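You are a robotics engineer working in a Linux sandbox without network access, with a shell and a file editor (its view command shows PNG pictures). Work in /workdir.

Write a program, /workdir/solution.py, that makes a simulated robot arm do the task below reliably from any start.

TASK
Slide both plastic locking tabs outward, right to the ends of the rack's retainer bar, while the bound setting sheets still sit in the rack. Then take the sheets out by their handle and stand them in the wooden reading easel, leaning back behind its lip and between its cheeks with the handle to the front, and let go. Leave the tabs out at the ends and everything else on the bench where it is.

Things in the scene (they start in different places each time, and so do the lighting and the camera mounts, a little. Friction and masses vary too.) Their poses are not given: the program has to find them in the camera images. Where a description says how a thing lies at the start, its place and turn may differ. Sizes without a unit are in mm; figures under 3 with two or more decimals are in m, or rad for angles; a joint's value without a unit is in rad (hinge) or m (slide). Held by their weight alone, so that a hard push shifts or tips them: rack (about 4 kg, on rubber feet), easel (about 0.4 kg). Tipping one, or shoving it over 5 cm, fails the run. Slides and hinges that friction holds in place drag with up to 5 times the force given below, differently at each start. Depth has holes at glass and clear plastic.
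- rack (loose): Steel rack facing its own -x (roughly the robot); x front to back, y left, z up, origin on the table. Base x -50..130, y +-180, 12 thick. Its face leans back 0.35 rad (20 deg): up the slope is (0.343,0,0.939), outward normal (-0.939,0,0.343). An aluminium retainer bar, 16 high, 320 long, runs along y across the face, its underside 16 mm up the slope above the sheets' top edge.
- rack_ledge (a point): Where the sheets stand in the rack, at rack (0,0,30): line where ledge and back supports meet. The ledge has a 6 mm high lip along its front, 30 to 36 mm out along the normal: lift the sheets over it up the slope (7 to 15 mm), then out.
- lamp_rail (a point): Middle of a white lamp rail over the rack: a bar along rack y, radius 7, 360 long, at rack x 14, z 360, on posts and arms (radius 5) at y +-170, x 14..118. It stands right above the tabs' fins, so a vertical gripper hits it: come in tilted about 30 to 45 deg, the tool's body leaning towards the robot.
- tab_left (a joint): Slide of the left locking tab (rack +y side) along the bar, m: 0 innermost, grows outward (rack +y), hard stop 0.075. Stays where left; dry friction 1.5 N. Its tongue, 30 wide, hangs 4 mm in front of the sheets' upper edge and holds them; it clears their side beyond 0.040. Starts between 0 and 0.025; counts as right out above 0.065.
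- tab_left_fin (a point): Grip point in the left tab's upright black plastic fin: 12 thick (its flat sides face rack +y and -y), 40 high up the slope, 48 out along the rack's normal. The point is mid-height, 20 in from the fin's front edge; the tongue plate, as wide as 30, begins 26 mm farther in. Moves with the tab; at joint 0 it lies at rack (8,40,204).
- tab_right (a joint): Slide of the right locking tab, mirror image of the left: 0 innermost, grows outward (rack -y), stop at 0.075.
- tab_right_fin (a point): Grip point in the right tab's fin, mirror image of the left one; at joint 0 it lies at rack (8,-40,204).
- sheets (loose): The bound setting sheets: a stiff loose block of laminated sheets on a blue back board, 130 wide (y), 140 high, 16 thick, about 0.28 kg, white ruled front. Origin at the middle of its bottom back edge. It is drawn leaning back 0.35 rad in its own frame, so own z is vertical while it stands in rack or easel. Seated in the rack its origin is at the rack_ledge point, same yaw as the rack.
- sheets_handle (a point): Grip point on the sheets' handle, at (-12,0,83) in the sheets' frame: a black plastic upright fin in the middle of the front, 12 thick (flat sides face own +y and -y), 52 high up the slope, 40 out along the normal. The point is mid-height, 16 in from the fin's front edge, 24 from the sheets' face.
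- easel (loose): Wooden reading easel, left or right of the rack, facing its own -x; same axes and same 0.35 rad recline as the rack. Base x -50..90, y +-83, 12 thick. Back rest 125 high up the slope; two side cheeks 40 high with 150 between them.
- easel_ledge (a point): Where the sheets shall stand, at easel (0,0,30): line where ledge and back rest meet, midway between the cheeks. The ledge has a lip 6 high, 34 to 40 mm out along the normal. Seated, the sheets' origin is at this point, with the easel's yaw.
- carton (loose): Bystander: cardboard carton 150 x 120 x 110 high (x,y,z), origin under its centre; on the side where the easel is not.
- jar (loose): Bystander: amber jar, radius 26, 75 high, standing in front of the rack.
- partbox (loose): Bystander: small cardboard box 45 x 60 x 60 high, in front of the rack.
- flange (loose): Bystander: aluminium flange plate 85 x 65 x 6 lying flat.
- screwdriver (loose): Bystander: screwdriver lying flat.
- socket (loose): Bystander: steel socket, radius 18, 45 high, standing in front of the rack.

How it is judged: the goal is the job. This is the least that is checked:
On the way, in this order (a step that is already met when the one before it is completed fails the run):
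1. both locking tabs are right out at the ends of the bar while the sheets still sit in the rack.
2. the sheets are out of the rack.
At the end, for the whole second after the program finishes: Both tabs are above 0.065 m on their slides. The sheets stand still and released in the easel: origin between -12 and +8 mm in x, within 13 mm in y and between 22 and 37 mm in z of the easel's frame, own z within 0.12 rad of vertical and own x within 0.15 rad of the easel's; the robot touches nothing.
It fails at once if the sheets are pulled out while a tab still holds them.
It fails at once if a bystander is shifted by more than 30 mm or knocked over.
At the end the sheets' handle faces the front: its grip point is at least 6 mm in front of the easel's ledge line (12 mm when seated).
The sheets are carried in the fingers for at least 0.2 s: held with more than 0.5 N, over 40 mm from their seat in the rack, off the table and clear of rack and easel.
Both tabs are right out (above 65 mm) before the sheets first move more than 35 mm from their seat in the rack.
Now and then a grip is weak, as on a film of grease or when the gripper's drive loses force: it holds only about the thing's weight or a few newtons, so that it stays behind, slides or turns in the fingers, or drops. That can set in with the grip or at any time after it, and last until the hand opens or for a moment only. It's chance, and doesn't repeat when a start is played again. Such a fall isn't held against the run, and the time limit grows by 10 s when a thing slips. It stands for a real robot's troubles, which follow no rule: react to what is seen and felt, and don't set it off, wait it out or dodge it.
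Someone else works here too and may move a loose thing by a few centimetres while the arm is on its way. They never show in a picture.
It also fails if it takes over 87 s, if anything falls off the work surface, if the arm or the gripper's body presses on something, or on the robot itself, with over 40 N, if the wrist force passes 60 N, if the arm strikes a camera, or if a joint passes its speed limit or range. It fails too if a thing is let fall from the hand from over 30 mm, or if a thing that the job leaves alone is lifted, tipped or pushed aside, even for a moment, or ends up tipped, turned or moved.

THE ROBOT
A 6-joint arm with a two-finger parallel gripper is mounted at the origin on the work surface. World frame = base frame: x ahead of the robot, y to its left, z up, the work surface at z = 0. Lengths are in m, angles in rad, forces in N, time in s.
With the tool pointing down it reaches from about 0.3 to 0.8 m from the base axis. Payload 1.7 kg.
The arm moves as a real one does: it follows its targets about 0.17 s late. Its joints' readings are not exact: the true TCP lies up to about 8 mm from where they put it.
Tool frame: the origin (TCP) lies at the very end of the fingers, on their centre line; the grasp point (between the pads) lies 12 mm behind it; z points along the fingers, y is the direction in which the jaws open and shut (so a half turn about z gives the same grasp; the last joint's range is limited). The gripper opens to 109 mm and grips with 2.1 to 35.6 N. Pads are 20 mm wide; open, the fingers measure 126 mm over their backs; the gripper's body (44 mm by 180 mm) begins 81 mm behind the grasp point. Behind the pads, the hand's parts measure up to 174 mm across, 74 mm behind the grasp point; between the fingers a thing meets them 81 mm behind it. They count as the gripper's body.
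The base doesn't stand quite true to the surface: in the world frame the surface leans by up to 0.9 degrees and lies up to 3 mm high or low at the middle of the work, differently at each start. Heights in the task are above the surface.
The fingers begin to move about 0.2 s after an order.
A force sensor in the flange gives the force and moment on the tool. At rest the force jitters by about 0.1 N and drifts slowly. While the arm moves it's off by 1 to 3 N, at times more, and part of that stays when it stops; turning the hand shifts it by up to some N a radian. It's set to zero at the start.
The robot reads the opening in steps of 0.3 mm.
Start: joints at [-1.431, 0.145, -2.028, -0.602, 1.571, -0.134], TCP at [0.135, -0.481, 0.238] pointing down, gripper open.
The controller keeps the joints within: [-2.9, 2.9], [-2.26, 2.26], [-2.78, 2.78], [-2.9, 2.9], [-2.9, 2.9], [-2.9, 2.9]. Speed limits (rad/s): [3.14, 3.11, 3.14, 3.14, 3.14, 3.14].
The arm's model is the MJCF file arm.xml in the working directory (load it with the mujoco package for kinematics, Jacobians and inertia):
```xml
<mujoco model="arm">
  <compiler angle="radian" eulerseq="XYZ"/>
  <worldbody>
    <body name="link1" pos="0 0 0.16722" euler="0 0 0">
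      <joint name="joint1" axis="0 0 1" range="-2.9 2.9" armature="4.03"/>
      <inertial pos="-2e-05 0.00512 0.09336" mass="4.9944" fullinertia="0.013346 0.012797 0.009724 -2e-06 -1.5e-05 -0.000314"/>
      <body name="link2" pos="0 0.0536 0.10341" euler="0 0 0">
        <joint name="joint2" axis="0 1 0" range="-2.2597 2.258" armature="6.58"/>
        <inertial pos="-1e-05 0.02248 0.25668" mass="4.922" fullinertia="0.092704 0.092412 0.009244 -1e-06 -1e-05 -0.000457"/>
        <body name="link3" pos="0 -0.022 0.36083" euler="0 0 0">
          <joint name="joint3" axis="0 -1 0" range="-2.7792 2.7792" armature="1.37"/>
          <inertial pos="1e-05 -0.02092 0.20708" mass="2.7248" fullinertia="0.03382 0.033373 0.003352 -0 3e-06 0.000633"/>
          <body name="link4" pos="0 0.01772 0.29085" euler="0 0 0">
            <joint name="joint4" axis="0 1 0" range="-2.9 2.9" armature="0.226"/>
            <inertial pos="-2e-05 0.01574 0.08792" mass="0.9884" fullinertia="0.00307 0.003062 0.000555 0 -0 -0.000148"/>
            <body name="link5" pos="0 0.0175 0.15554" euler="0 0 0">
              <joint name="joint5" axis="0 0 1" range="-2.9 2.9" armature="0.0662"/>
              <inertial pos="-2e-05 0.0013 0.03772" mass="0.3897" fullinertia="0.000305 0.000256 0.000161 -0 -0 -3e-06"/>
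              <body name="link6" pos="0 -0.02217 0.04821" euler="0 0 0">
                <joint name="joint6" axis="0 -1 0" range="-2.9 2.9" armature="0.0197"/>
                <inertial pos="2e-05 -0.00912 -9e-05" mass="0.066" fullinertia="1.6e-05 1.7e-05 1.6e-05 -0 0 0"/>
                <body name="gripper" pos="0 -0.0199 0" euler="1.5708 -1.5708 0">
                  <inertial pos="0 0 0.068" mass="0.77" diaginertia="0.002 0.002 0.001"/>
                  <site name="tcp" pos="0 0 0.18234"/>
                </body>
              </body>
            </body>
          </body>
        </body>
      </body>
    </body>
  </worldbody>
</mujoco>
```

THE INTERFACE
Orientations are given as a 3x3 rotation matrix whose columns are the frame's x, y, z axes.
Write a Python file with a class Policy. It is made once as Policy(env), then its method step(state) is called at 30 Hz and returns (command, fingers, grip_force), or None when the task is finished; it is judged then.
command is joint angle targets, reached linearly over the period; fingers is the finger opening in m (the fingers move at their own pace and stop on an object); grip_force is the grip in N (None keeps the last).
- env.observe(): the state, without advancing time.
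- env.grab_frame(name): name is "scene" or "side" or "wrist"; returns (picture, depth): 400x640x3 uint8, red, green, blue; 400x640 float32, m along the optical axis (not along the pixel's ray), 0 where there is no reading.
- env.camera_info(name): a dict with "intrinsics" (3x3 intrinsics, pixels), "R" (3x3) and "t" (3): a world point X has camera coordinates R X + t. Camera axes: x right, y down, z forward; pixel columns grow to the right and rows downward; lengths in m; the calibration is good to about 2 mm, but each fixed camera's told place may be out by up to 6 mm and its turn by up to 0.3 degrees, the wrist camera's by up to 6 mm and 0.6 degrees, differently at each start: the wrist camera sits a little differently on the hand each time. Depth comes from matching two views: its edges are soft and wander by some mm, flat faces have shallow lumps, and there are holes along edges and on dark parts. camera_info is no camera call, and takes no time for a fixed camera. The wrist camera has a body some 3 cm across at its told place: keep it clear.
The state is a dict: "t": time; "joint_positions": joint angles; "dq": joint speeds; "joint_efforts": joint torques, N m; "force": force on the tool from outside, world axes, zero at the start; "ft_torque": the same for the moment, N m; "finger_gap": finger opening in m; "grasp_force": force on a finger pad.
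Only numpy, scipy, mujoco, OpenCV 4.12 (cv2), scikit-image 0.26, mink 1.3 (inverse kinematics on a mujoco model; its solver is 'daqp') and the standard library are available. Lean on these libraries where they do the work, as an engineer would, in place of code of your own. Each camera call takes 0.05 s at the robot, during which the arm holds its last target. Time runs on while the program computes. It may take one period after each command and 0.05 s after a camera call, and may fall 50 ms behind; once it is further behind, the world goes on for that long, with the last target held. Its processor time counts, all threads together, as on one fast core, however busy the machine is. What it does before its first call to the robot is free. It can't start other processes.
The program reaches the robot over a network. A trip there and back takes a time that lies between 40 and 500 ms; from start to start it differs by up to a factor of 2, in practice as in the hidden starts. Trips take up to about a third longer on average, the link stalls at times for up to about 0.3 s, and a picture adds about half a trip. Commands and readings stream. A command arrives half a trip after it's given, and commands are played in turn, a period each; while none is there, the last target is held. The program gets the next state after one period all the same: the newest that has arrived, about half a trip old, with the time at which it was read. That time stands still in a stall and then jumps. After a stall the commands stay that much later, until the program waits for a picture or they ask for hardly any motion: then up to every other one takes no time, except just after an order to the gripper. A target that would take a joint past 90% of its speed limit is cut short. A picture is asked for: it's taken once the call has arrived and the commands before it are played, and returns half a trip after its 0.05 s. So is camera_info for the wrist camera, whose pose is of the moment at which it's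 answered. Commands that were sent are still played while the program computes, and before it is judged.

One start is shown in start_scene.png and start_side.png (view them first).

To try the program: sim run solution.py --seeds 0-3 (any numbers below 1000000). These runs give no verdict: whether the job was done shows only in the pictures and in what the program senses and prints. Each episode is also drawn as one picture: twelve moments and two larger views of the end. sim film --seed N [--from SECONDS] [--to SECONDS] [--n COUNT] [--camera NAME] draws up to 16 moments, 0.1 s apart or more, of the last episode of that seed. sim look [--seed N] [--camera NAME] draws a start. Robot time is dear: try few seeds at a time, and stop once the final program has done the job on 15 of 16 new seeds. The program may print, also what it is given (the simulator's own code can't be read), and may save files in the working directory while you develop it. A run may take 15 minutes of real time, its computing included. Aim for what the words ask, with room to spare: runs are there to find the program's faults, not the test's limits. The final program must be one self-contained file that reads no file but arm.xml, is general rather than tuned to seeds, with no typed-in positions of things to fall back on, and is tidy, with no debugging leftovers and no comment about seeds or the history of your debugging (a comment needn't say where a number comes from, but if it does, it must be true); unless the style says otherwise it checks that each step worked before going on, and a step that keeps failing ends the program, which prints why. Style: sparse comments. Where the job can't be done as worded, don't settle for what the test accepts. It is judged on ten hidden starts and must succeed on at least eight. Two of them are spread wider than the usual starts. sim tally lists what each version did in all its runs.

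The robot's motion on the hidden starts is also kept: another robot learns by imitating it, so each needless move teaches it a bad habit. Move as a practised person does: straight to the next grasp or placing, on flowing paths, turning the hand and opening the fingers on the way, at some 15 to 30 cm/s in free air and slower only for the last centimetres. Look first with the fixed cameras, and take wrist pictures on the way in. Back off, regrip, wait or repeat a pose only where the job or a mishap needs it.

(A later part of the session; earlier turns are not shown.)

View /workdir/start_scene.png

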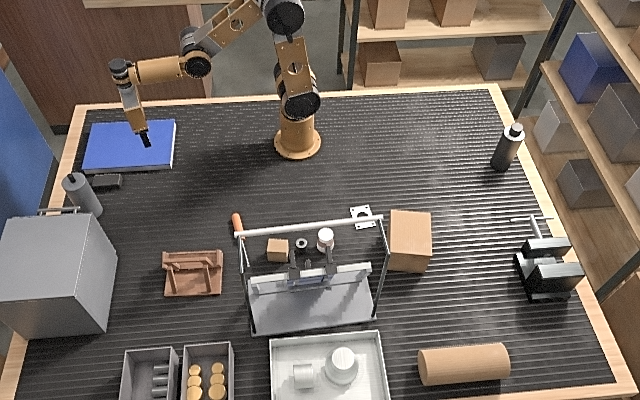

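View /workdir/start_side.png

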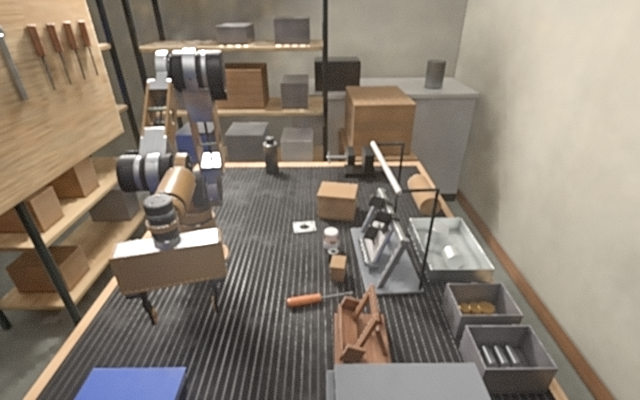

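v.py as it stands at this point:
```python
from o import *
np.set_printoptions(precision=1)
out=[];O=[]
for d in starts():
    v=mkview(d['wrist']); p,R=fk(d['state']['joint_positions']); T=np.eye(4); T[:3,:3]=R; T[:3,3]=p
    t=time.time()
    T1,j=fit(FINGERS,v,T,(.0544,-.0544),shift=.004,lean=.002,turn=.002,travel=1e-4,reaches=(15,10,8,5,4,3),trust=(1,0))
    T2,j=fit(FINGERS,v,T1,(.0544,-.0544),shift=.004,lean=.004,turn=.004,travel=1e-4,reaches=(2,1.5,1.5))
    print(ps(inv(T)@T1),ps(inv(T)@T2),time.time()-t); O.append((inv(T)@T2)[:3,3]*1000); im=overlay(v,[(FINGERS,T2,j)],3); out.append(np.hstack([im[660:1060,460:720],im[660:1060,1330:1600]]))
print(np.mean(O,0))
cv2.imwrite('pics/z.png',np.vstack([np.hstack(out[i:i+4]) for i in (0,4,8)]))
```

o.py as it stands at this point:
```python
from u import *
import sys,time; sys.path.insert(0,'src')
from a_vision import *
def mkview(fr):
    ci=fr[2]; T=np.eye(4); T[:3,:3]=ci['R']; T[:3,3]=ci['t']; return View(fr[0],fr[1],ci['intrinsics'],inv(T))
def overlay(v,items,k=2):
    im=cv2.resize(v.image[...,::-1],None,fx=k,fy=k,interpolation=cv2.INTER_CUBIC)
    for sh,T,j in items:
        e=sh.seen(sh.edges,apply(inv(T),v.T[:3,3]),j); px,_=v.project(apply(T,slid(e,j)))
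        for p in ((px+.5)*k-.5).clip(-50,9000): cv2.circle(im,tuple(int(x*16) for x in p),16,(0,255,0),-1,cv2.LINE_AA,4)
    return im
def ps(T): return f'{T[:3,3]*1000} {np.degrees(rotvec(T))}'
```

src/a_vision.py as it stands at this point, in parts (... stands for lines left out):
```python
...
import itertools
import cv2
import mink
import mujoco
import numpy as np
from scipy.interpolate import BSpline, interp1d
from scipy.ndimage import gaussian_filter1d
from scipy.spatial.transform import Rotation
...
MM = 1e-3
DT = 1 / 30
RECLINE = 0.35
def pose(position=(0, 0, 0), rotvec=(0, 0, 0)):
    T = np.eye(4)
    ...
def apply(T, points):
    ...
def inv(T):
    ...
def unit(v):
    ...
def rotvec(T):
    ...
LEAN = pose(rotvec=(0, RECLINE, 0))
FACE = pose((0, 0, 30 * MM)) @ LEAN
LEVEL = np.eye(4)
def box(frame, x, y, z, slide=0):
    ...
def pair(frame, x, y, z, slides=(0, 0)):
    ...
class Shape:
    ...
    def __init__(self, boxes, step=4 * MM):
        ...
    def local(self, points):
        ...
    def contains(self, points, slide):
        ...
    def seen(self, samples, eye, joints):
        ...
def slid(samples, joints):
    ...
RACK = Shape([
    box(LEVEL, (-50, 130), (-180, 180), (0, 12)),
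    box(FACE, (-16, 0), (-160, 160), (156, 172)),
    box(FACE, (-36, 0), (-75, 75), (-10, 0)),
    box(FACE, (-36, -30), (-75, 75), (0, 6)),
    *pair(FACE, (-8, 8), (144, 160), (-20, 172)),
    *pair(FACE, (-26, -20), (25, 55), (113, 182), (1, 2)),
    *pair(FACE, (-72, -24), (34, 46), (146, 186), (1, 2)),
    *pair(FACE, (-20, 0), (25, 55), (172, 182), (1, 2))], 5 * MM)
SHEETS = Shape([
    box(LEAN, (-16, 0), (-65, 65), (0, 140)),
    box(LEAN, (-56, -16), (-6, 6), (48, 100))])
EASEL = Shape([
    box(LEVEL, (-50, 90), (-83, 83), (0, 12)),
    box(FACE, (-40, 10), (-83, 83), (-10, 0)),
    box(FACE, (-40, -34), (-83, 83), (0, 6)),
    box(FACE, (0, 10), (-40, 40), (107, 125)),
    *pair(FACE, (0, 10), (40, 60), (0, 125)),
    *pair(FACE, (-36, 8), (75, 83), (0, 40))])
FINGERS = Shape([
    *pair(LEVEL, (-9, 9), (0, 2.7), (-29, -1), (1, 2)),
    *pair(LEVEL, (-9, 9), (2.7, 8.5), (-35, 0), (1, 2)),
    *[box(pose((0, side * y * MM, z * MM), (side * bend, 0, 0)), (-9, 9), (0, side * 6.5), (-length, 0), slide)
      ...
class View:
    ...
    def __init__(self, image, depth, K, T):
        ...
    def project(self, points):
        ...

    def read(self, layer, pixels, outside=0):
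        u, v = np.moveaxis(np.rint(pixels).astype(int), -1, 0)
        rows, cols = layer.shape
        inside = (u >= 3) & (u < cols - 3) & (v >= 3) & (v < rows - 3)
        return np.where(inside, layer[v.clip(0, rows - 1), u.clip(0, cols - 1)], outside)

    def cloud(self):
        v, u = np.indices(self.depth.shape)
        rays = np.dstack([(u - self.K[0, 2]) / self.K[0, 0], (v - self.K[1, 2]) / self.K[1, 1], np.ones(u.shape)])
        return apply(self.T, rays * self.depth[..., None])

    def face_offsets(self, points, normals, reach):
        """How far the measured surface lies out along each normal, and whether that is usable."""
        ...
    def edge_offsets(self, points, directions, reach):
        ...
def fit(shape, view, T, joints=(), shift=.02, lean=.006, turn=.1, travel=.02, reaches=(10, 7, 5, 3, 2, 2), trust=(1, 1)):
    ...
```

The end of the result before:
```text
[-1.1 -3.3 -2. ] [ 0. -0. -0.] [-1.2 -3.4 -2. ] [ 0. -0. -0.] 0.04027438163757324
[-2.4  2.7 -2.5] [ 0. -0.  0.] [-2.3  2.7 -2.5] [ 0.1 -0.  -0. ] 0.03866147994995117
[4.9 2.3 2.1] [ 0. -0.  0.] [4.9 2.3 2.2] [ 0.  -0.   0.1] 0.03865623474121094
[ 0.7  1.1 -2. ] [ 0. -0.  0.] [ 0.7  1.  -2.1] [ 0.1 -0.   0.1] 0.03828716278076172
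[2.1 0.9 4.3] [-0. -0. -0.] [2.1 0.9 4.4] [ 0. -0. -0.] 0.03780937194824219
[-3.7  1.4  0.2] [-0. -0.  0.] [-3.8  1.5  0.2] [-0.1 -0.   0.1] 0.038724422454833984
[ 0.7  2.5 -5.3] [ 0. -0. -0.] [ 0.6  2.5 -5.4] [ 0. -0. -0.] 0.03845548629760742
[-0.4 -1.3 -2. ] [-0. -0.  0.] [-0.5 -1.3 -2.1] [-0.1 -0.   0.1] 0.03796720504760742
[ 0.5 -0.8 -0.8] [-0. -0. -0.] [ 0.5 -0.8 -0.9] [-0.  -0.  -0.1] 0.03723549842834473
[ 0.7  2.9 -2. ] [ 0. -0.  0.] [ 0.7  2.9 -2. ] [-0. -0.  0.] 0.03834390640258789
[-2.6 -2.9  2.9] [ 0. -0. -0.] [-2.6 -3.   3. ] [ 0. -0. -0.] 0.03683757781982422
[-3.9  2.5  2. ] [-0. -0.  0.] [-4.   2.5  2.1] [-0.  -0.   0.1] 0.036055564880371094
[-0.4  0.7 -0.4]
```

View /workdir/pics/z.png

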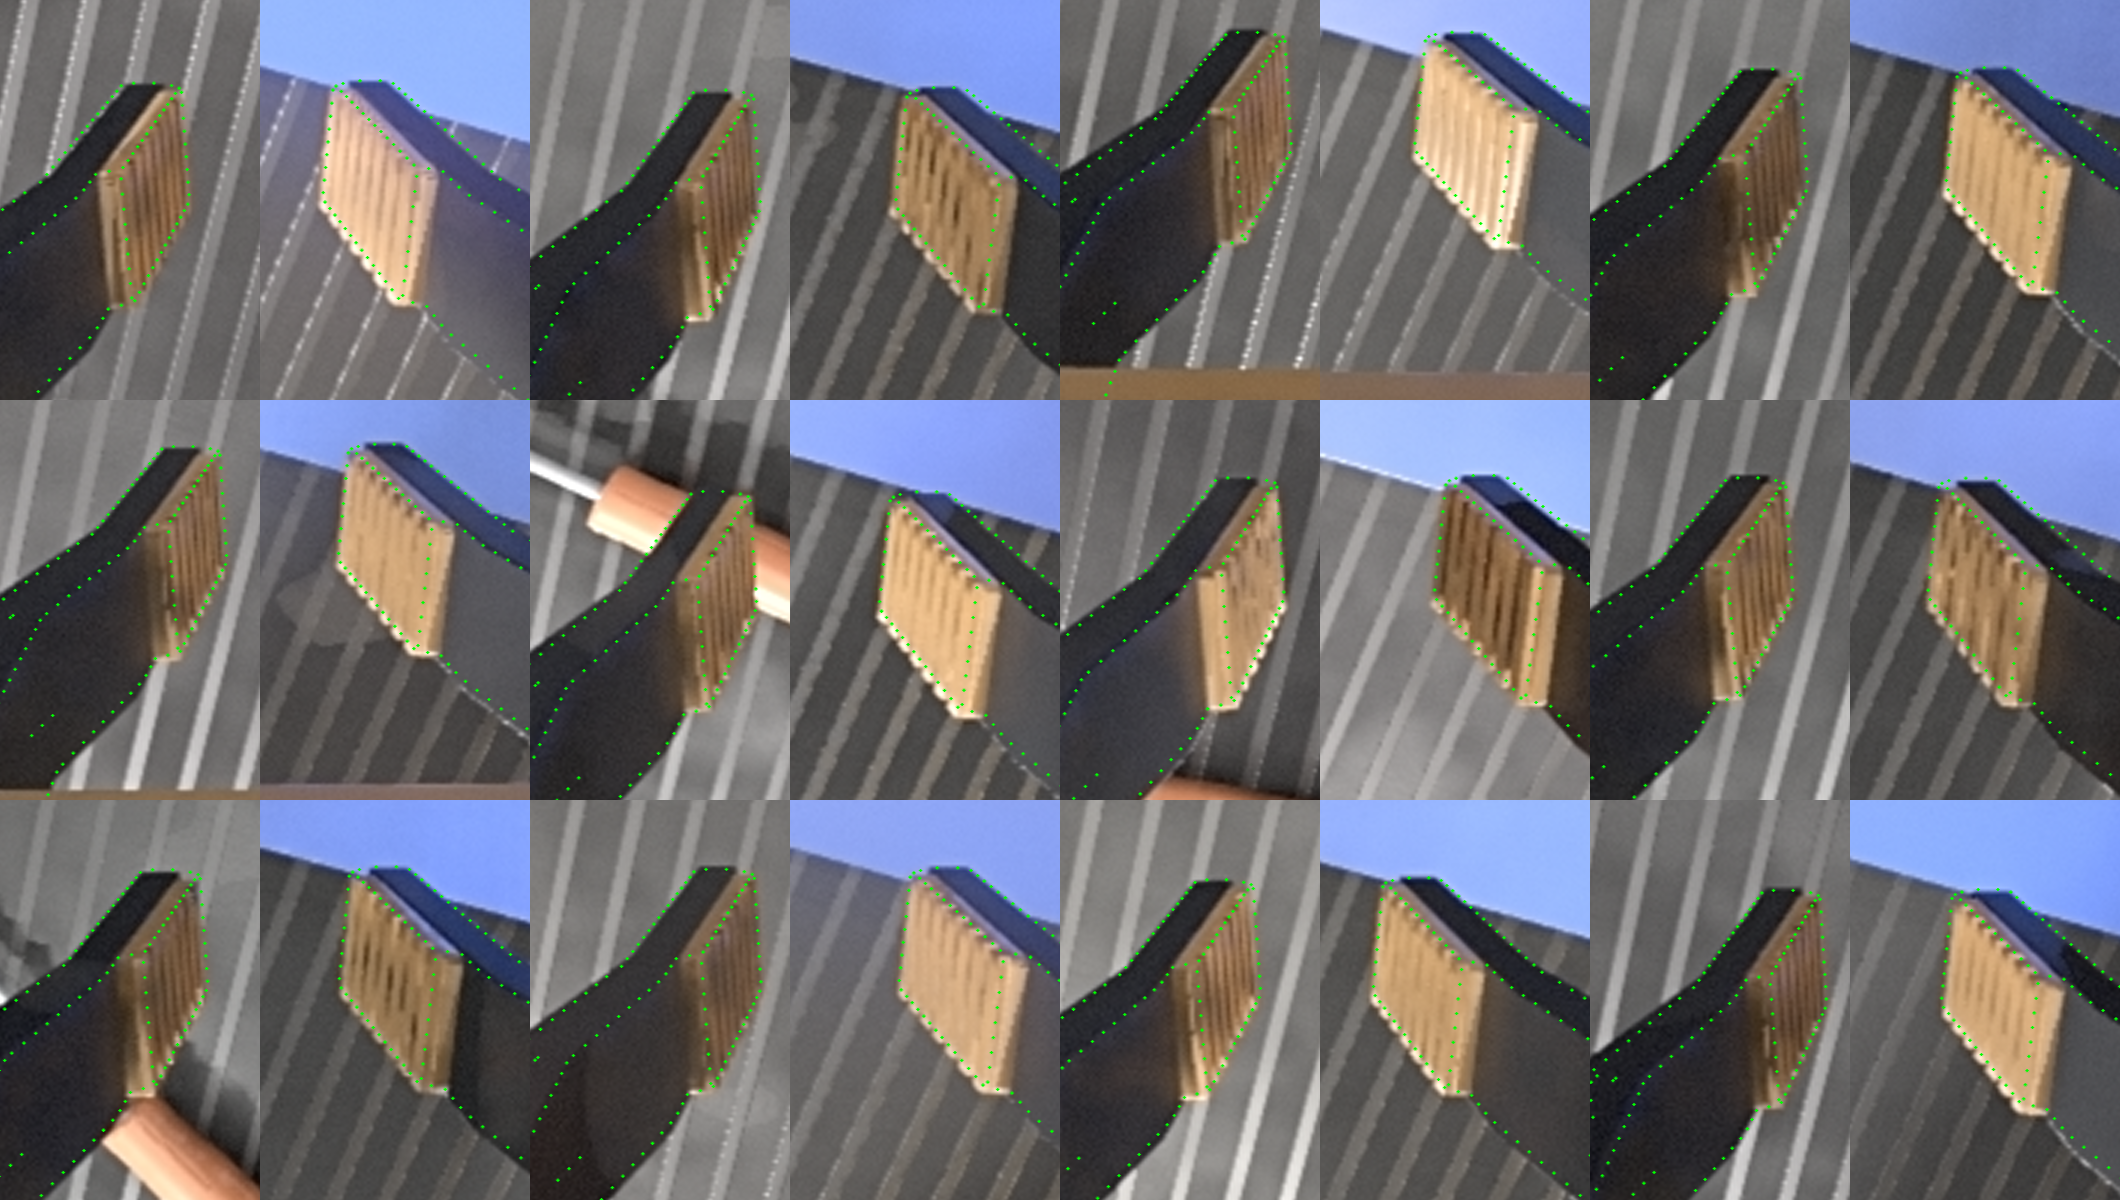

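```bash
cd /workdir; cat > src/b_find.py <<'E'


class Failure(Exception):
    """The job can't go on; the message says why."""


def visible_faces(shape, view, T, joints=(), count=250):
    eye = apply(inv(T), view.T[:3, 3])
    faces = shape.faces[(unit(eye - slid(shape.faces, joints)) * shape.faces[:, 3:6]).sum(1) > .2]
    faces = np.random.default_rng(0).permutation(faces)[:3 * count]
    return shape.seen(faces, eye, joints)[:count]


def depth_score(view, tolerance):
    """Score for model points: +1 where the depth agrees, 0 where hidden, -1 where the camera sees past them."""
    def score(points):
        pixels, z = view.project(points)
        measured = view.read(view.depth, pixels)
        error = (measured - z) / tolerance
        return np.where(measured > 0, np.maximum(1 - abs(error), np.where(error > 0, -1, 0)), 0)
    return score


def search(points, score, T, span, step, turns):
    """Best pose, with its score, on a grid of shifts and turns over the table around T."""
    ticks = np.arange(-round(span / step), round(span / step) + 1) * step
    shifts = np.array(list(itertools.product(ticks, ticks, [0])))
    found = []
    for turn in turns:
        turned = T.copy()
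        turned[:3, :3] = pose(rotvec=(0, 0, turn))[:3, :3] @ T[:3, :3]
        scores = score(apply(turned, points) + shifts[:, None]).mean(1)
        found.append((pose(shifts[scores.argmax()]) @ turned, scores.max()))
    return max(found, key=lambda f: f[1])


def agreement(shape, view, T, joints=(), tolerance=6 * MM):
    """Number of the shape's sampled points that the depth confirms, less those that it refutes, as a share."""
    return depth_score(view, tolerance)(apply(T, slid(visible_faces(shape, view, T, joints), joints))).mean()


def track(shape, view, T, joints=(), span=.06):
    """Pose of a thing in a wrist picture, given a guess that may be some centimetres out."""
    faces = visible_faces(shape, view, T, joints)
    points = faces[faces[:, 6] == 0, :3]
    T, _ = search(points, depth_score(view, 16 * MM), T, span, 10 * MM, (-.24, -.12, 0, .12, .24))
    T, _ = search(points, depth_score(view, 10 * MM), T, 9 * MM, 3 * MM, np.linspace(-.09, .09, 7))
    return T


def find_tabs(view, rack):
    """Rough slide of each tab; the right one counts negative."""
    joints = []
    for slide, side in ((1, 1), (2, -1)):
        front = RACK.faces[:, 3:6] @ FACE[:3, 0] < -.9
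        points = RACK.faces[(RACK.faces[:, 6] == slide) & front, :3]
        trials = side * np.arange(-4, 80, 2) * MM
        scores = depth_score(view, 15 * MM)(apply(rack, points + trials[:, None, None] * [0, 1, 0])).mean(1)
        joints.append(trials[scores.argmax()])
    return np.array(joints)


class Bench:
    """What the scene camera shows, with heights taken from the table's plane."""

    def __init__(self, view):
        self.view, self.points = view, view.cloud()
        x, y, z = np.moveaxis(self.points, -1, 0)
        self.reachable = (view.depth > 0) & (x > .15) & (np.hypot(x, y) > .25) & (np.hypot(x, y) < .82)
        flat = self.points[self.reachable & (abs(z) < .03)][::20]
        for limit in (.012, .006, .004, .004):
            self.plane = np.linalg.lstsq(np.c_[flat[:, :2], np.ones(len(flat))], flat[:, 2], rcond=None)[0]
            flat = flat[abs(self.height(flat)) < limit]
        self.heights = self.height(self.points)

    def height(self, points):
        return points[..., 2] - points[..., :2] @ self.plane[:2] - self.plane[2]

    def stand(self, xy, yaw):
        a, b, c = self.plane
        return pose((*xy, a * xy[0] + b * xy[1] + c), (b, -a, 0)) @ pose(rotvec=(0, 0, yaw))

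    def rack(self):
        """The retainer bar is the one long, thin thing at its height."""
        high = self.points[self.reachable & (self.heights > .16) & (self.heights < .22)][:, :2]
        cell, found = 5 * MM, []
        for yaw in np.arange(-.7, .71, .04):
            R = pose(rotvec=(0, 0, yaw))[:2, :2]
            cells = np.histogram2d(*(high @ R).T, bins=(200, 300), range=((0, 1), (-.75, .75)))[0] > 0
            thick = cv2.dilate(cells.astype(np.float32), np.ones((3, 2)))
            score = cv2.blur(thick, (64, 3)) - cv2.blur(thick, (80, 25))
            i, j = np.unravel_index(score.argmax(), score.shape)
            found.append((score.max(), R @ ((i + .5) * cell - .053, j * cell - .75), yaw))
        score, xy, yaw = max(found, key=lambda f: f[0])
        if score < .4:
            raise Failure("the rack is not to be seen")
        return self.stand(xy, yaw)

    def easel(self):
        """The easel is the wood-coloured patch that its outline fills best."""
        view = self.view
        red, _, blue = np.moveaxis(view.smooth, -1, 0)
        wood = cv2.morphologyEx((red - blue > .14 * (red + blue) + 5).astype(np.uint8), cv2.MORPH_CLOSE, np.ones((5, 5)))
        soft = cv2.GaussianBlur(wood.astype(np.float32), (0, 0), 2)

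        def score(points):
            pixels, z = view.project(points)
            measured = view.read(view.depth, pixels)
            return view.read(soft, pixels) * ((measured == 0) | (measured > z - .05))

        count, labels, stats, _ = cv2.connectedComponentsWithStats(wood)
        found = []
        for label in 1 + np.flatnonzero(stats[1:, cv2.CC_STAT_AREA] > 900):
            patch = (labels == label) & self.reachable
            if patch.sum() > 700 and np.median(self.heights[patch]) < .07:
                T = self.stand(np.median(self.points[patch], axis=0)[:2] - (.04, 0), 0)
                points = visible_faces(EASEL, view, T)[:, :3]
                T, _ = search(points, score, T, .04, 10 * MM, np.arange(-.75, .76, .15))
                found.append(search(points, score, T, 9 * MM, 3 * MM, np.arange(-.15, .16, .05)))
        T, score = max(found, key=lambda f: f[1], default=(None, 0))
        if score < .6:
            raise Failure("the easel is not to be seen")
        return fit(EASEL, view, T, shift=.004, lean=.001, reaches=(8, 8, 6, 6), trust=(.1, 1))[0]
E
cat src/a_vision.py src/b_find.py > vis.py; sed -i 's/from a_vision/from vis/' o.py
cat > v.py <<'E'
from o import *
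np.set_printoptions(precision=1)
out=[]
for d in starts():
    t=time.time(); v=mkview(d['scene']); b=Bench(v); t1=time.time(); R=b.rack(); t2=time.time(); E=b.easel(); t3=time.time()
    print(ps(R),ps(E),np.diff([t,t1,t2,t3])*1000)
    im=overlay(v,[(RACK,R,(.01,-.01)),(EASEL,E,())],2); out.append(im[360:700,240:980])
cv2.imwrite('pics/z.png',np.vstack([np.hstack(out[i:i+3]) for i in (0,3,6,9)]))
d=pickle.load(open('data/ex_0.574_0.024.pkl','rb')); rng=np.random.default_rng(1)
for k,sh,T0,j in (('far',RACK,pose((.5726,.026,.0015),(0,0,.127)),(.01,-.01)),('easel_far',EASEL,pose((.496,.342,0),(0,0,.01)),())):
  v=mkview(d[k+'_wrist'])
  for i in range(6):
    T=pose(rng.uniform(-1,1,3)*[.05,.05,.012])@T0@pose(rotvec=(0,0,rng.uniform(-.25,.25))); t=time.time()
    T=track(sh,v,T,j); t=time.time()-t; jj=find_tabs(v,T) if len(j) else (); T2,j2=fit(sh,v,T,jj,lean=.01)
    print(ps(T),np.array(jj)*1000,ps(T2),j2*1000,round(agreement(sh,v,T2,j2),2),round(t,3))
E
python v.py
```

View /workdir/pics/z.png

```text
[569.6  27.   -3. ] [0.1 0.3 5.7] [499.2 350.1  -3.9] [0.1 0.3 0.4] [102.6  40.1  78.3]
[468.9  70.3  17. ] [ 0.7  0.2 -8. ] [ 414.4 -283.5   12.1] [  0.7   0.1 -13.1] [69.7 40.4 76.2]
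[518.9 -26.2  -0.9] [ 0.7 -0.1 -3.4] [ 420.9 -384.3   -5.4] [ 0.7 -0.1 -5.7] [44.9 37.5 45.3]
[501.6 -20.   -4.5] [ 0.2 -1.2  3.4] [ 460.5 -355.3   -6.7] [ 0.2 -1.1 -0.3] [29.7 23.1 43.3]
[589.9  -2.3   3.9] [-0.1  0.2 -8. ] [511.  347.5   3.6] [-0.1  0.2 -0.3] [29.3 30.8 61.5]
[ 471.6 -102.6    0.1] [ 0.8 -0.2 -5.7] [ 418.4 -424.5   -5.2] [ 0.8 -0.2 -5.4] [33.4 22.2 45.3]
[524.2 -20.5  -1.7] [ 0.1  0.4 -1.1] [ 407.9 -352.9   -0.3] [0.1 0.4 6.9] [26.3 22.9 49.2]
[560.2  88.8   0.8] [-0.2 -0.   3.4] [ 477.5 -293.1    2.8] [-0.2  0.  -5.9] [27.2 40.6 66.2]
[460.7  39.2  -2.2] [ 0.8 -0.1 -5.7] [411.3 367.4   2.2] [ 0.8 -0.1 -0. ] [48.  32.8 63.3]
[583.1  -6.8   3.3] [-0.1  0.3  5.7] [ 440.4 -335.9    3.6] [-0.1  0.3 -9.3] [30.8 32.4 64.8]
[520.4 -17.    8.5] [ 0.4  0.3 -5.7] [410.  362.3  11.3] [ 0.5  0.3 -3.3] [35.9 31.8 64.7]
[493.1  -8.9   2.1] [-0.3 -0.4 -8. ] [483.  344.2  -0.8] [-0.3 -0.3  0.1] [27.8 33.  65.4]
[570.8  25.   -7. ] [0.  0.  8.1] [ 12. -12.] [570.9  25.7  -3.3] [-0.2  0.3  7.5] [ 12.5 -12.6] 0.29 0.039
[573.8  25.3   9.4] [0.  0.  8.1] [12. -8.] [574.   25.8   3.1] [-0.2  0.2  7.6] [ 12.3 -12.2] 0.39 0.042
[573.6  25.8   7.6] [0.  0.  8.4] [ 12. -10.] [573.2  26.4   1.8] [0.2 0.2 7.4] [ 12.8 -11.4] 0.52 0.036
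[572.6  24.8  -3.2] [0.  0.  7.7] [ 12. -10.] [572.6  26.4   1.7] [0.2 0.4 7.3] [ 12.8 -11.6] 0.53 0.036
[570.   26.3  -5.6] [0.  0.  7.3] [ 10. -12.] [571.1  26.3  -2. ] [0.1 0.4 7.4] [ 12.7 -12. ] 0.32 0.038
[574.6  24.    1.1] [0.  0.  7.3] [ 14. -10.] [572.9  26.4   1.7] [0.3 0.3 7.3] [ 12.9 -11.4] 0.52 0.035
[495.2 341.5   1. ] [0.  0.  1.1] [] [495.9 342.4   1.7] [0.5 0.6 0.4] [] 0.67 0.041
[498.1 342.    0.4] [ 0.   0.  -0.1] [] [496.  342.4   1.7] [0.5 0.6 0.4] [] 0.67 0.041
[495.3 342.7   2.7] [ 0.   0.  -1.2] [] [495.9 342.4   1.7] [0.5 0.6 0.4] [] 0.68 0.04
[497.  341.9  -1. ] [0.  0.  0.1] [] [495.9 342.4   1.7] [0.5 0.6 0.4] [] 0.68 0.04
[497.1 341.3   2.2] [0.  0.  0.6] [] [496.  342.4   1.7] [0.5 0.6 0.4] [] 0.67 0.041
[497.  339.9   0.3] [0.  0.  0.9] [] [496.  342.4   1.7] [0.5 0.6 0.4] [] 0.67 0.04
```

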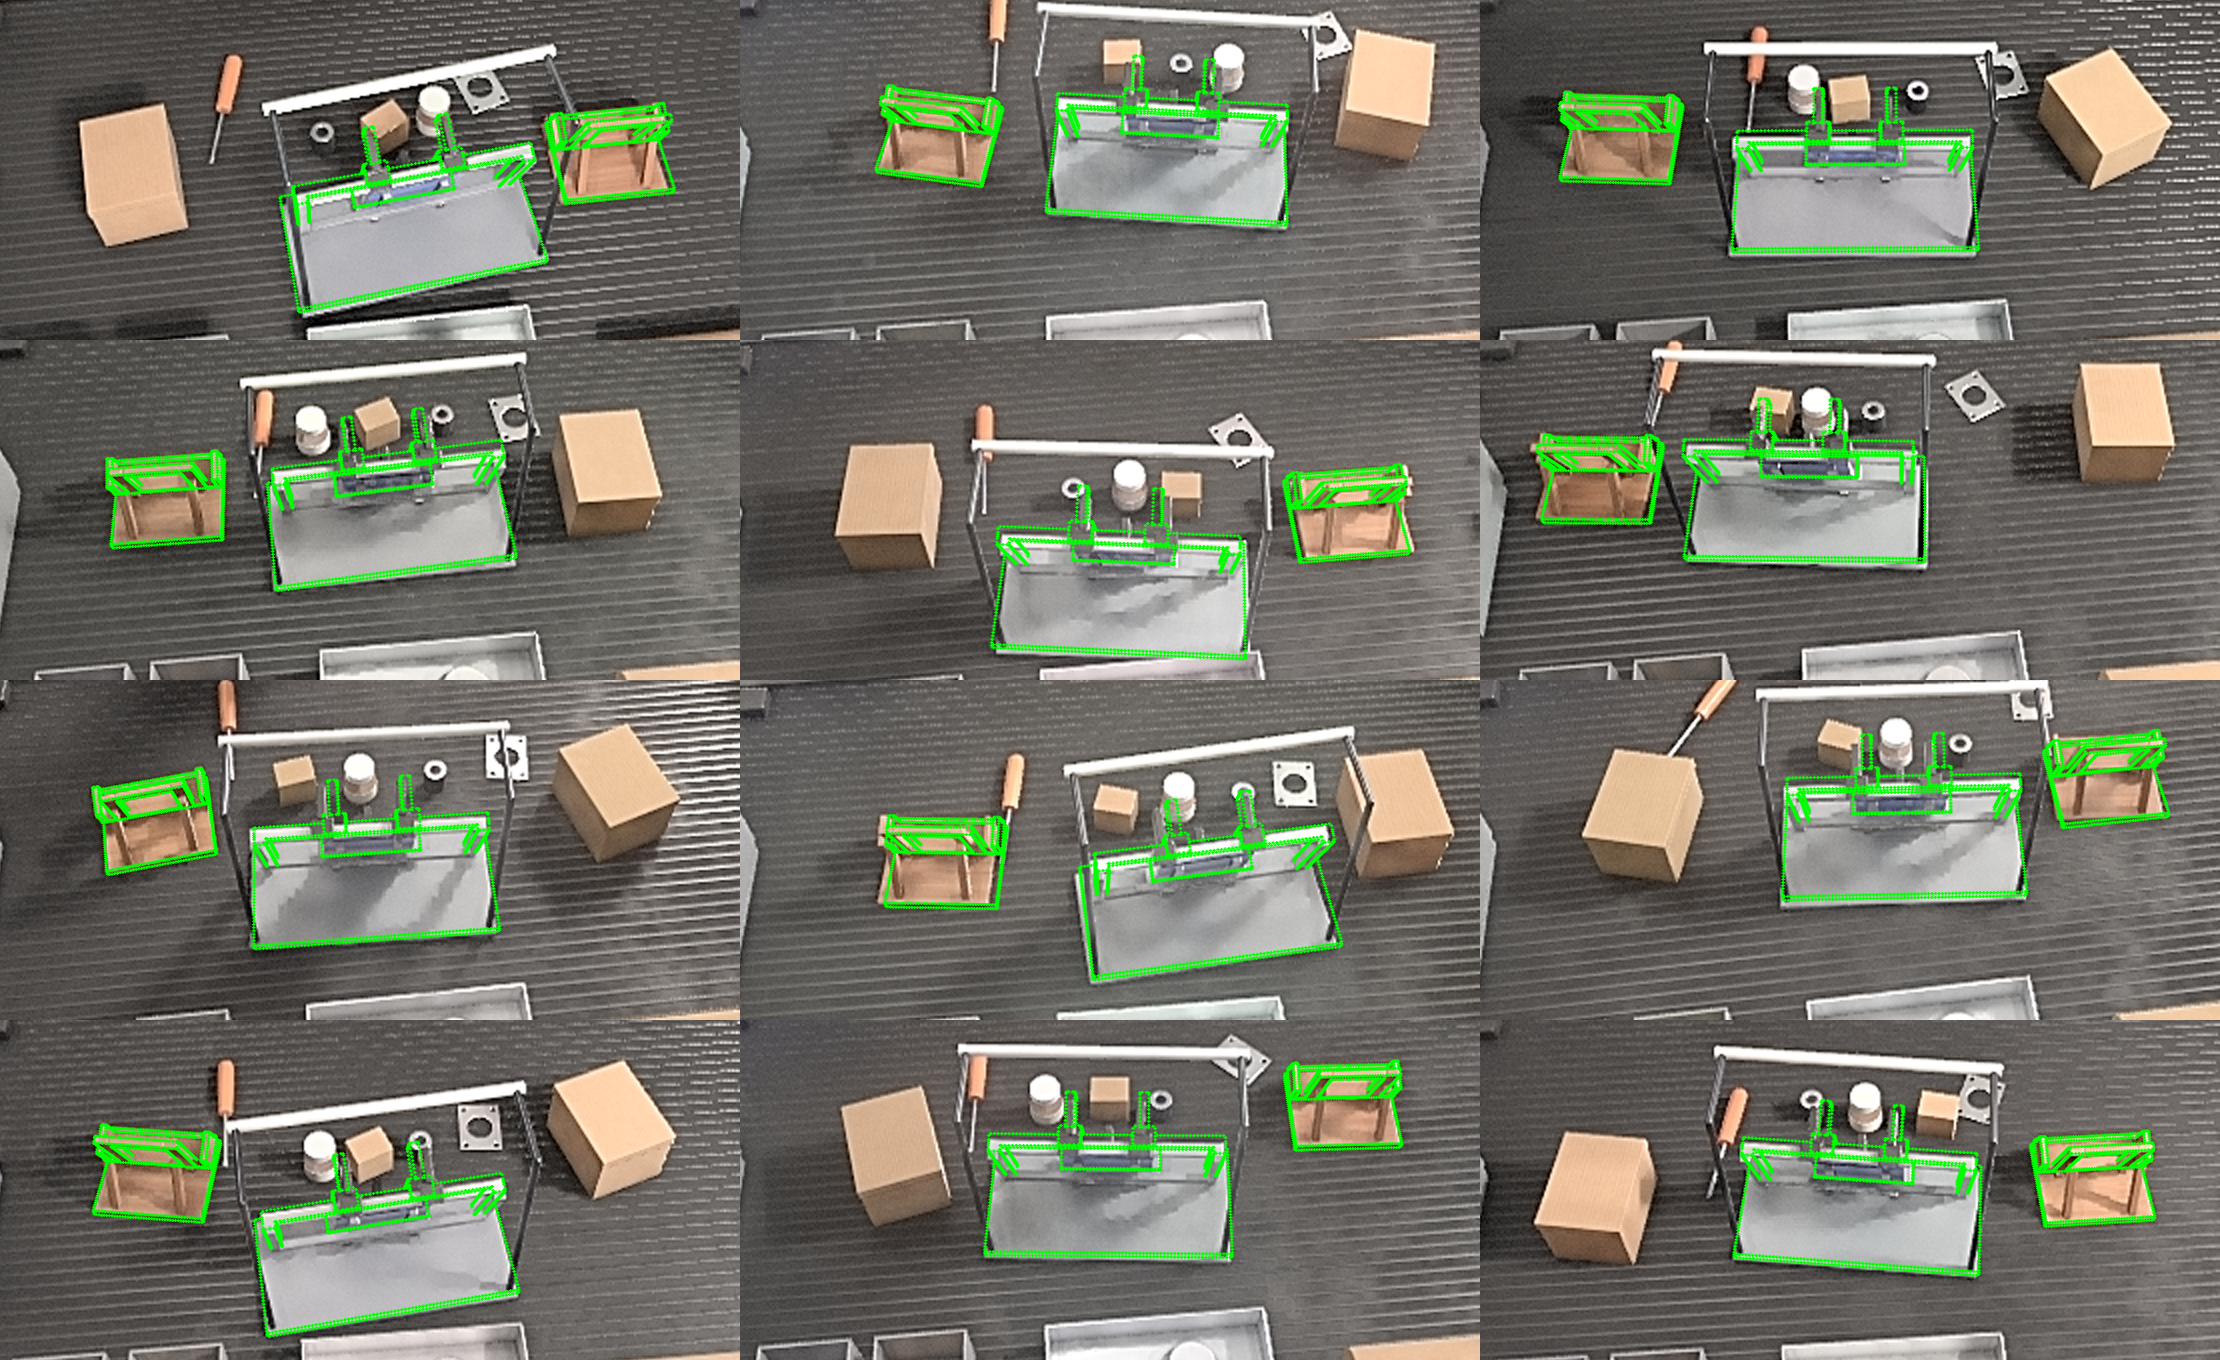

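```bash
cd /workdir; python - <<'E'
s=open('src/b_find.py').read()
a=s.index('def track('); b=s.index('def find_tabs')
s=s[:a]+'''class Table:
    """The work surface's plane as one picture shows it."""

    def __init__(self, view):
        flat = view.cloud(6)[view.depth[::6, ::6] > 0]
        flat = flat[(abs(flat[:, 2]) < .035) & (flat[:, 0] > 0) & (np.hypot(*flat[:, :2].T) < .85)]
        if len(flat) < 100:
            raise Failure("the work surface is not to be seen")
        self.plane = np.array([0, 0, np.percentile(flat[:, 2], 35)])
        for limit in (.008, .006, .004, .004, .003):
            near = flat[abs(self.height(flat)) < limit]
            self.plane = np.linalg.lstsq(np.c_[near[:, :2], np.ones(len(near))], near[:, 2], rcond=None)[0]

    def height(self, points):
        return points[..., 2] - points[..., :2] @ self.plane[:2] - self.plane[2]

    def stand(self, xy, yaw):
        a, b, c = self.plane
        return pose((*xy, a * xy[0] + b * xy[1] + c), (b, -a, 0)) @ pose(rotvec=(0, 0, yaw))


def track(shape, view, T, joints=()):
    """Rough pose of a standing thing in a wrist picture, given a guess that may be some centimetres out."""
    T = Table(view).stand(T[:2, 3], rotvec(T)[2])
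    faces = visible_faces(shape, view, T, joints)
    points = faces[faces[:, 6] == 0, :3]
    T, _ = search(points, depth_score(view, 16 * MM), T, .06, 10 * MM, (-.24, -.12, 0, .12, .24))
    return search(points, depth_score(view, 10 * MM), T, 9 * MM, 3 * MM, np.linspace(-.09, .09, 7))[0]


'''+s[b:]
a=s.index('class Bench:'); b=s.index('    def rack(self)')
s=s[:a]+'''class Bench(Table):
    """What the scene camera shows within the arm's reach."""

    def __init__(self, view):
        super().__init__(view)
        self.view, self.points = view, view.cloud()
        radius = np.hypot(self.points[..., 0], self.points[..., 1])
        self.reachable = (view.depth > 0) & (self.points[..., 0] > .15) & (radius > .25) & (radius < .82)
        self.heights = self.height(self.points)

'''+s[b:]
open('src/b_find.py','w').write(s)
s=open('src/a_vision.py').read()
s=s.replace('''    def cloud(self):
        v, u = np.indices(self.depth.shape)''','''    def cloud(self, stride=1):
        v, u = np.indices(self.depth.shape)[:, ::stride, ::stride]''').replace("rays * self.depth[..., None]","rays * self.depth[::stride, ::stride, None]")
open('src/a_vision.py','w').write(s)
E
cat > src/c_arm.py <<'E'


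def hand(frame, position, tilt):
    """Tool pose at a position in a frame, leaning back from the vertical towards the frame's -x, camera ahead."""
    return frame @ pose(position, (0, -tilt, 0)) @ pose(rotvec=(np.pi, 0, 0))


def on_face(out, y, up):
    """Point in a rack's or easel's frame from mm out along the normal, to the left and up the slope."""
    return apply(FACE, np.array([-out, y, up]) * MM)


class Arm:
    """Kinematics and timed joint paths."""

    ELBOW, WRIST = -2.74, -2.58  # folded any further, the wrist comes close to the forearm
    JOINT_SPEED, ACCELERATION = 1.5, .8

    def __init__(self):
        model = mujoco.MjModel.from_xml_path("arm.xml")
        model.jnt_range[:] += (.04, -.04)
        model.jnt_range[2:4, 0] = self.ELBOW, self.WRIST
        self.config = mink.Configuration(model)
        self.limits = [mink.ConfigurationLimit(model)]
        # Where the arm is too cramped for a pose, the tool's tilt gives way first.
        self.task = mink.FrameTask("tcp", "site", position_cost=1, orientation_cost=(.3, .02, .3))

    def forward(self, q):
        self.config.update(q)
        return self.config.get_transform_frame_to_world("tcp", "site").as_matrix()

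    def solve(self, T, q, rounds=15):
        self.config.update(q)
        self.task.set_target(mink.SE3.from_matrix(T))
        for _ in range(rounds):
            change = mink.solve_ik(self.config, [self.task], 1, "daqp", 1e-6, limits=self.limits)
            self.config.integrate_inplace(change / max(1, abs(change).max() / .4), 1)
            if abs(change).max() < .01:
                break
        return self.config.q.copy()

    def miss(self, T, q):
        """Distance and angle by which the arm falls short of a pose."""
        error = inv(T) @ self.forward(self.solve(T, q))
        return np.linalg.norm(error[:3, 3]), np.linalg.norm(rotvec(error))

    def path(self, q, waypoints):
        """Joint targets, one a period, from rest to rest past (pose, speed) waypoints with the corners rounded."""
        start = self.forward(q)
        nodes = np.array([[*T[:3, 3], *rotvec(inv(start) @ T), v] for T, v in [(start, waypoints[0][1]), *waypoints]])
        metric = np.array([1, 1, 1, .15, .15, .15])
        degree = min(2, len(waypoints))
        knots = np.r_[np.zeros(degree), np.linspace(0, 1, len(nodes) - degree + 1), np.ones(degree)]
        curve = BSpline(knots, nodes, degree)(np.linspace(0, 1, 400))
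        s = np.r_[0, np.cumsum(np.linalg.norm(np.diff(curve[:, :6] * metric, axis=0), axis=1) + 1e-9)]
        even = np.linspace(0, s[-1], int(np.clip(s[-1] / (4 * MM), 8, 70)))
        curve, qs = interp1d(s, curve, axis=0)(even), [q]
        for node in curve[1:]:
            T = start @ pose(rotvec=node[3:6])
            T[:3, 3] = node[:3]
            qs.append(self.solve(T, qs[-1]))
        if np.linalg.norm(self.forward(qs[-1])[:3, 3] - curve[-1, :3]) > .01:
            raise Failure("a pose is out of the arm's reach")

        ds = even[1]
        bend = np.linalg.norm(np.gradient(np.gradient(curve[:, :3], ds, axis=0), ds, axis=0), axis=1)
        speed = np.min([curve[:, 6], np.sqrt(self.ACCELERATION / (bend + 1e-6)),
                        self.JOINT_SPEED / (abs(np.gradient(qs, ds, axis=0)).max(1) + 1e-6)], axis=0)
        speed[[0, -1]] = 0
        speed = np.sqrt((speed ** 2 + 2 * self.ACCELERATION * abs(even[:, None] - even)).min(1))
        times = np.r_[0, np.cumsum(2 * ds / (speed[1:] + speed[:-1]))]
        ticks = np.arange(-DT, times[-1] + 3 * DT, DT).clip(0, times[-1])
        targets = gaussian_filter1d(interp1d(times, qs, axis=0)(ticks), 1.3, axis=0, mode="nearest")
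        return [*targets, qs[-1]]
E
cat > src/d_policy.py <<'E'


FAST, MEDIUM, SLOW = .28, .14, .05
OPENING, FINGER, GRIP = .030, 8.5 * MM, 35.
HANDLE = np.array([-12, 0, 83]) * MM
SEAT = pose((0, 0, 30 * MM))
TAB_STOP, FIN_INNER = 75 * MM, 34 * MM


class Policy:
    def __init__(self, env):
        self.env, self.arm = env, Arm()
        self.state = env.observe()
        self.q, self.opening = self.state["joint_positions"].copy(), .109
        self.job = self.run()

    def step(self, state):
        self.state = state
        try:
            next(self.job)
        except StopIteration:
            return None
        except Failure as reason:
            print("Stopped:", reason)
            return None
        return self.q, self.opening, GRIP

    def run(self):
        self.survey()
        yield from self.slide_tabs()
        yield from self.take()
        yield from self.place()

    def tool(self):
        return self.arm.forward(self.state["joint_positions"])

    def wait(self, seconds):
        for _ in range(round(seconds / DT)):
            yield

    def move(self, *waypoints):
        for self.q in self.arm.path(self.q, waypoints):
            yield

    def camera(self, name):
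        info = self.env.camera_info(name)
        T = np.eye(4)
        T[:3, :3], T[:3, 3] = info["R"], info["t"]
        return info["intrinsics"], inv(T)

    def look(self):
        yield from self.wait(.2)
        image, depth = self.env.grab_frame("wrist")
        self.state = self.env.observe()
        return View(image, depth, self.lens, self.tool() @ self.mount)

    def survey(self):
        bench = Bench(View(*self.env.grab_frame("scene"), *self.camera("scene")))
        self.rack, self.easel = bench.rack(), bench.easel()
        view = View(*self.env.grab_frame("wrist"), *self.camera("wrist"))
        jaws = np.array([.5, -.5]) * self.state["finger_gap"]
        T, _ = fit(FINGERS, view, self.tool(), jaws, .004, .002, .002, 1e-4, (15, 10, 8, 5, 4, 3), (1, 0))
        T, _ = fit(FINGERS, view, T, jaws, .004, .006, .006, 1e-4, (2, 1.5, 1.5))
        self.lens, self.mount = view.K, inv(T) @ view.T
        print('coarse', ps(self.rack), ps(self.easel), ps(inv(self.tool()) @ T))

    def see_rack(self, view):
        T = track(RACK, view, self.rack, (0, 0))
        self.rack, tabs = fit(RACK, view, T, find_tabs(view, T), lean=.01)
        self.tabs = abs(tabs)
        self.sheets, _ = fit(SHEETS, view, self.rack @ SEAT, lean=.02)
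        print('rack', ps(self.rack), tabs * 1000, ps(inv(self.rack) @ self.sheets), agreement(RACK, view, self.rack, tabs), agreement(SHEETS, view, self.sheets))

    def slide_tabs(self):
        self.opening = OPENING
        yield from self.move((hand(self.rack, (-.11, -.2, .29), .3), FAST), (hand(self.rack, (-.06, 0, .26), .55), FAST))
        self.see_rack((yield from self.look()))
        tilt = .66
        end = (FIN_INNER + TAB_STOP - OPENING / 2 - FINGER) / MM + 1
        middle = (self.tabs[0] - self.tabs[1]) / 2 / MM
        at = lambda y, out=50, up=158: hand(self.rack, on_face(out, y, up), tilt)
        yield from self.move((at(middle, 85, 168), MEDIUM), (at(middle), .1), (at(middle + 12), .08), (at(end - 12), MEDIUM), (at(end), .02))
        yield from self.wait(.5)
        yield from self.move((at(0), FAST), (at(-20), .1), (at(12 - end), MEDIUM), (at(-end), .02))
        yield from self.wait(.5)
        yield from self.move((at(25 - end), MEDIUM), (hand(self.rack, (-.06, 0, .205), .4), FAST))
        self.see_rack((yield from self.look()))

    def take(self):
        tilt = .4
        grip = hand(self.sheets, HANDLE, tilt) @ pose((0, 0, .012))
        yield from self.move((hand(self.sheets, HANDLE + (-.04, 0, .03), tilt), MEDIUM), (grip, SLOW))
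        self.opening = 0
        yield from self.wait(.8)
        print('grip', self.state['finger_gap'], self.state['grasp_force'])
        self.held = inv(grip) @ self.sheets
        side = np.sign(apply(inv(self.rack), self.easel[:3, 3])[1])
        y = apply(inv(self.rack), self.sheets[:3, 3])[1] / MM
        at = lambda frame, *p: frame @ pose(on_face(*p)) @ inv(self.held)
        yield from self.move((at(self.rack, 1.5, y, 11), SLOW), (at(self.rack, 10, y, 11.5), SLOW), (at(self.rack, 24, y, 12), .1),
                             (at(self.rack, 65, y, 45), FAST), (at(self.rack, 98, side * 25, 50), FAST), (at(self.rack, 98, side * 90, 50), FAST),
                             (at(self.easel, 75, -side * 95, 55), FAST))
        self.side = side

    def place(self):
        view = yield from self.look()
        self.sheets, _ = fit(SHEETS, view, self.tool() @ self.held, lean=.05)
        self.easel, _ = fit(EASEL, view, track(EASEL, view, self.easel), lean=.006)
        print('held', ps(inv(self.tool() @ self.held) @ self.sheets), agreement(SHEETS, view, self.sheets), 'easel', ps(self.easel), agreement(EASEL, view, self.easel))
        self.held = inv(self.tool()) @ self.sheets
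        at = lambda *p: self.easel @ pose(on_face(*p)) @ inv(self.held)
        yield from self.move((at(55, -self.side * 10, 55), FAST), (at(22, 0, 48), MEDIUM), (at(6, 0, 22), .1), (at(2, 0, 0), .03))
        yield from self.wait(.15)
        self.opening = OPENING
        yield from self.wait(.3)
        yield from self.move((hand(self.easel, (-.06, 0, .18), .4), MEDIUM))
        view = yield from self.look()
        self.sheets, _ = fit(SHEETS, view, self.easel @ SEAT, lean=.05)
        self.easel, _ = fit(EASEL, view, self.easel, lean=.006)
        print('final', ps(inv(self.easel) @ self.sheets), agreement(SHEETS, view, self.sheets), ps(self.easel), agreement(EASEL, view, self.easel))
E
cat > src/z_dev.py <<'E'


import pickle, os
np.set_printoptions(precision=1, suppress=True)
def ps(T): return f'{T[:3,3]*1000} {np.degrees(rotvec(T))}'
VIEWS = []
_vi = View.__init__
def _init(self, *a):
    _vi(self, *a); VIEWS.append(a)
View.__init__ = _init
Base = Policy
class Policy(Base):
    def __init__(self, env):
        self.trace = []
        super().__init__(env)
        self.name = None
    def step(self, state):
        r = super().step(state)
        if self.name is None: self.name = 'data/run_%.0f_%.0f.pkl' % tuple(self.rack[:2, 3] * 1000); print(self.name)
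        self.trace.append((self.q.copy(), self.opening, state, len(VIEWS)))
        if r is None or len(self.trace) % 10000 == 0:
            pickle.dump(dict(trace=self.trace, views=VIEWS), open(self.name, 'wb'))
        return r
E
cat > mk.sh <<'E'
cat src/a_vision.py src/b_find.py src/c_arm.py src/d_policy.py > solution.py; cp solution.py vis.py; cat solution.py src/z_dev.py > dev.py
E
sh mk.sh; sim run dev.py --seeds 1
```

```text
seed 1: ran (20.42 s, 0.22 s of it while the program computed)
  peaks (forces smoothed over 0.04 s; joint_speed as a share of its limit): {'wrist_N': 6.95, 'joint_speed': 0.29}
  printed:
    coarse [569.6  27.   -3.9] [0.1 0.4 5.7] [498.9 348.7  -4.3] [0.  0.4 3.8] [-1.2 -3.4 -2. ] [ 0.1 -0.1  0. ]
    data/run_570_27.pkl
    rack [576.2  22.8   1.8] [0.3 0.2 7. ] [ 13.2 -11.4] [-0.3 -0.5 29.2] [-0.3  0.1 -0.2] 0.5359813087388249 0.5491148928624295
    rack [574.6  22.7   1. ] [0.3 0.4 7.1] [ 74.8 -74.1] [-0.6 -0.  29.1] [-0.   0.2 -0.2] 0.6044828999284897 0.7410651631222072
    grip 0.011911 34.99951243400574
    held [ 1.7 -0.   0.5] [ 0.  -0.4  0.1] 0.7447775347724828 easel [500.4 338.5   2.4] [0.5 0.4 0.2] 0.3280353799531304
    final [-0.2  1.3 29. ] [-0.1  0.  -0.1] 0.75308255722568 [498.9 338.4   2. ] [0.5 0.5 0.3] 0.33150406819993955
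seed 1 drawn, picture: /workdir/pics/film_17_1.png
1 run
```

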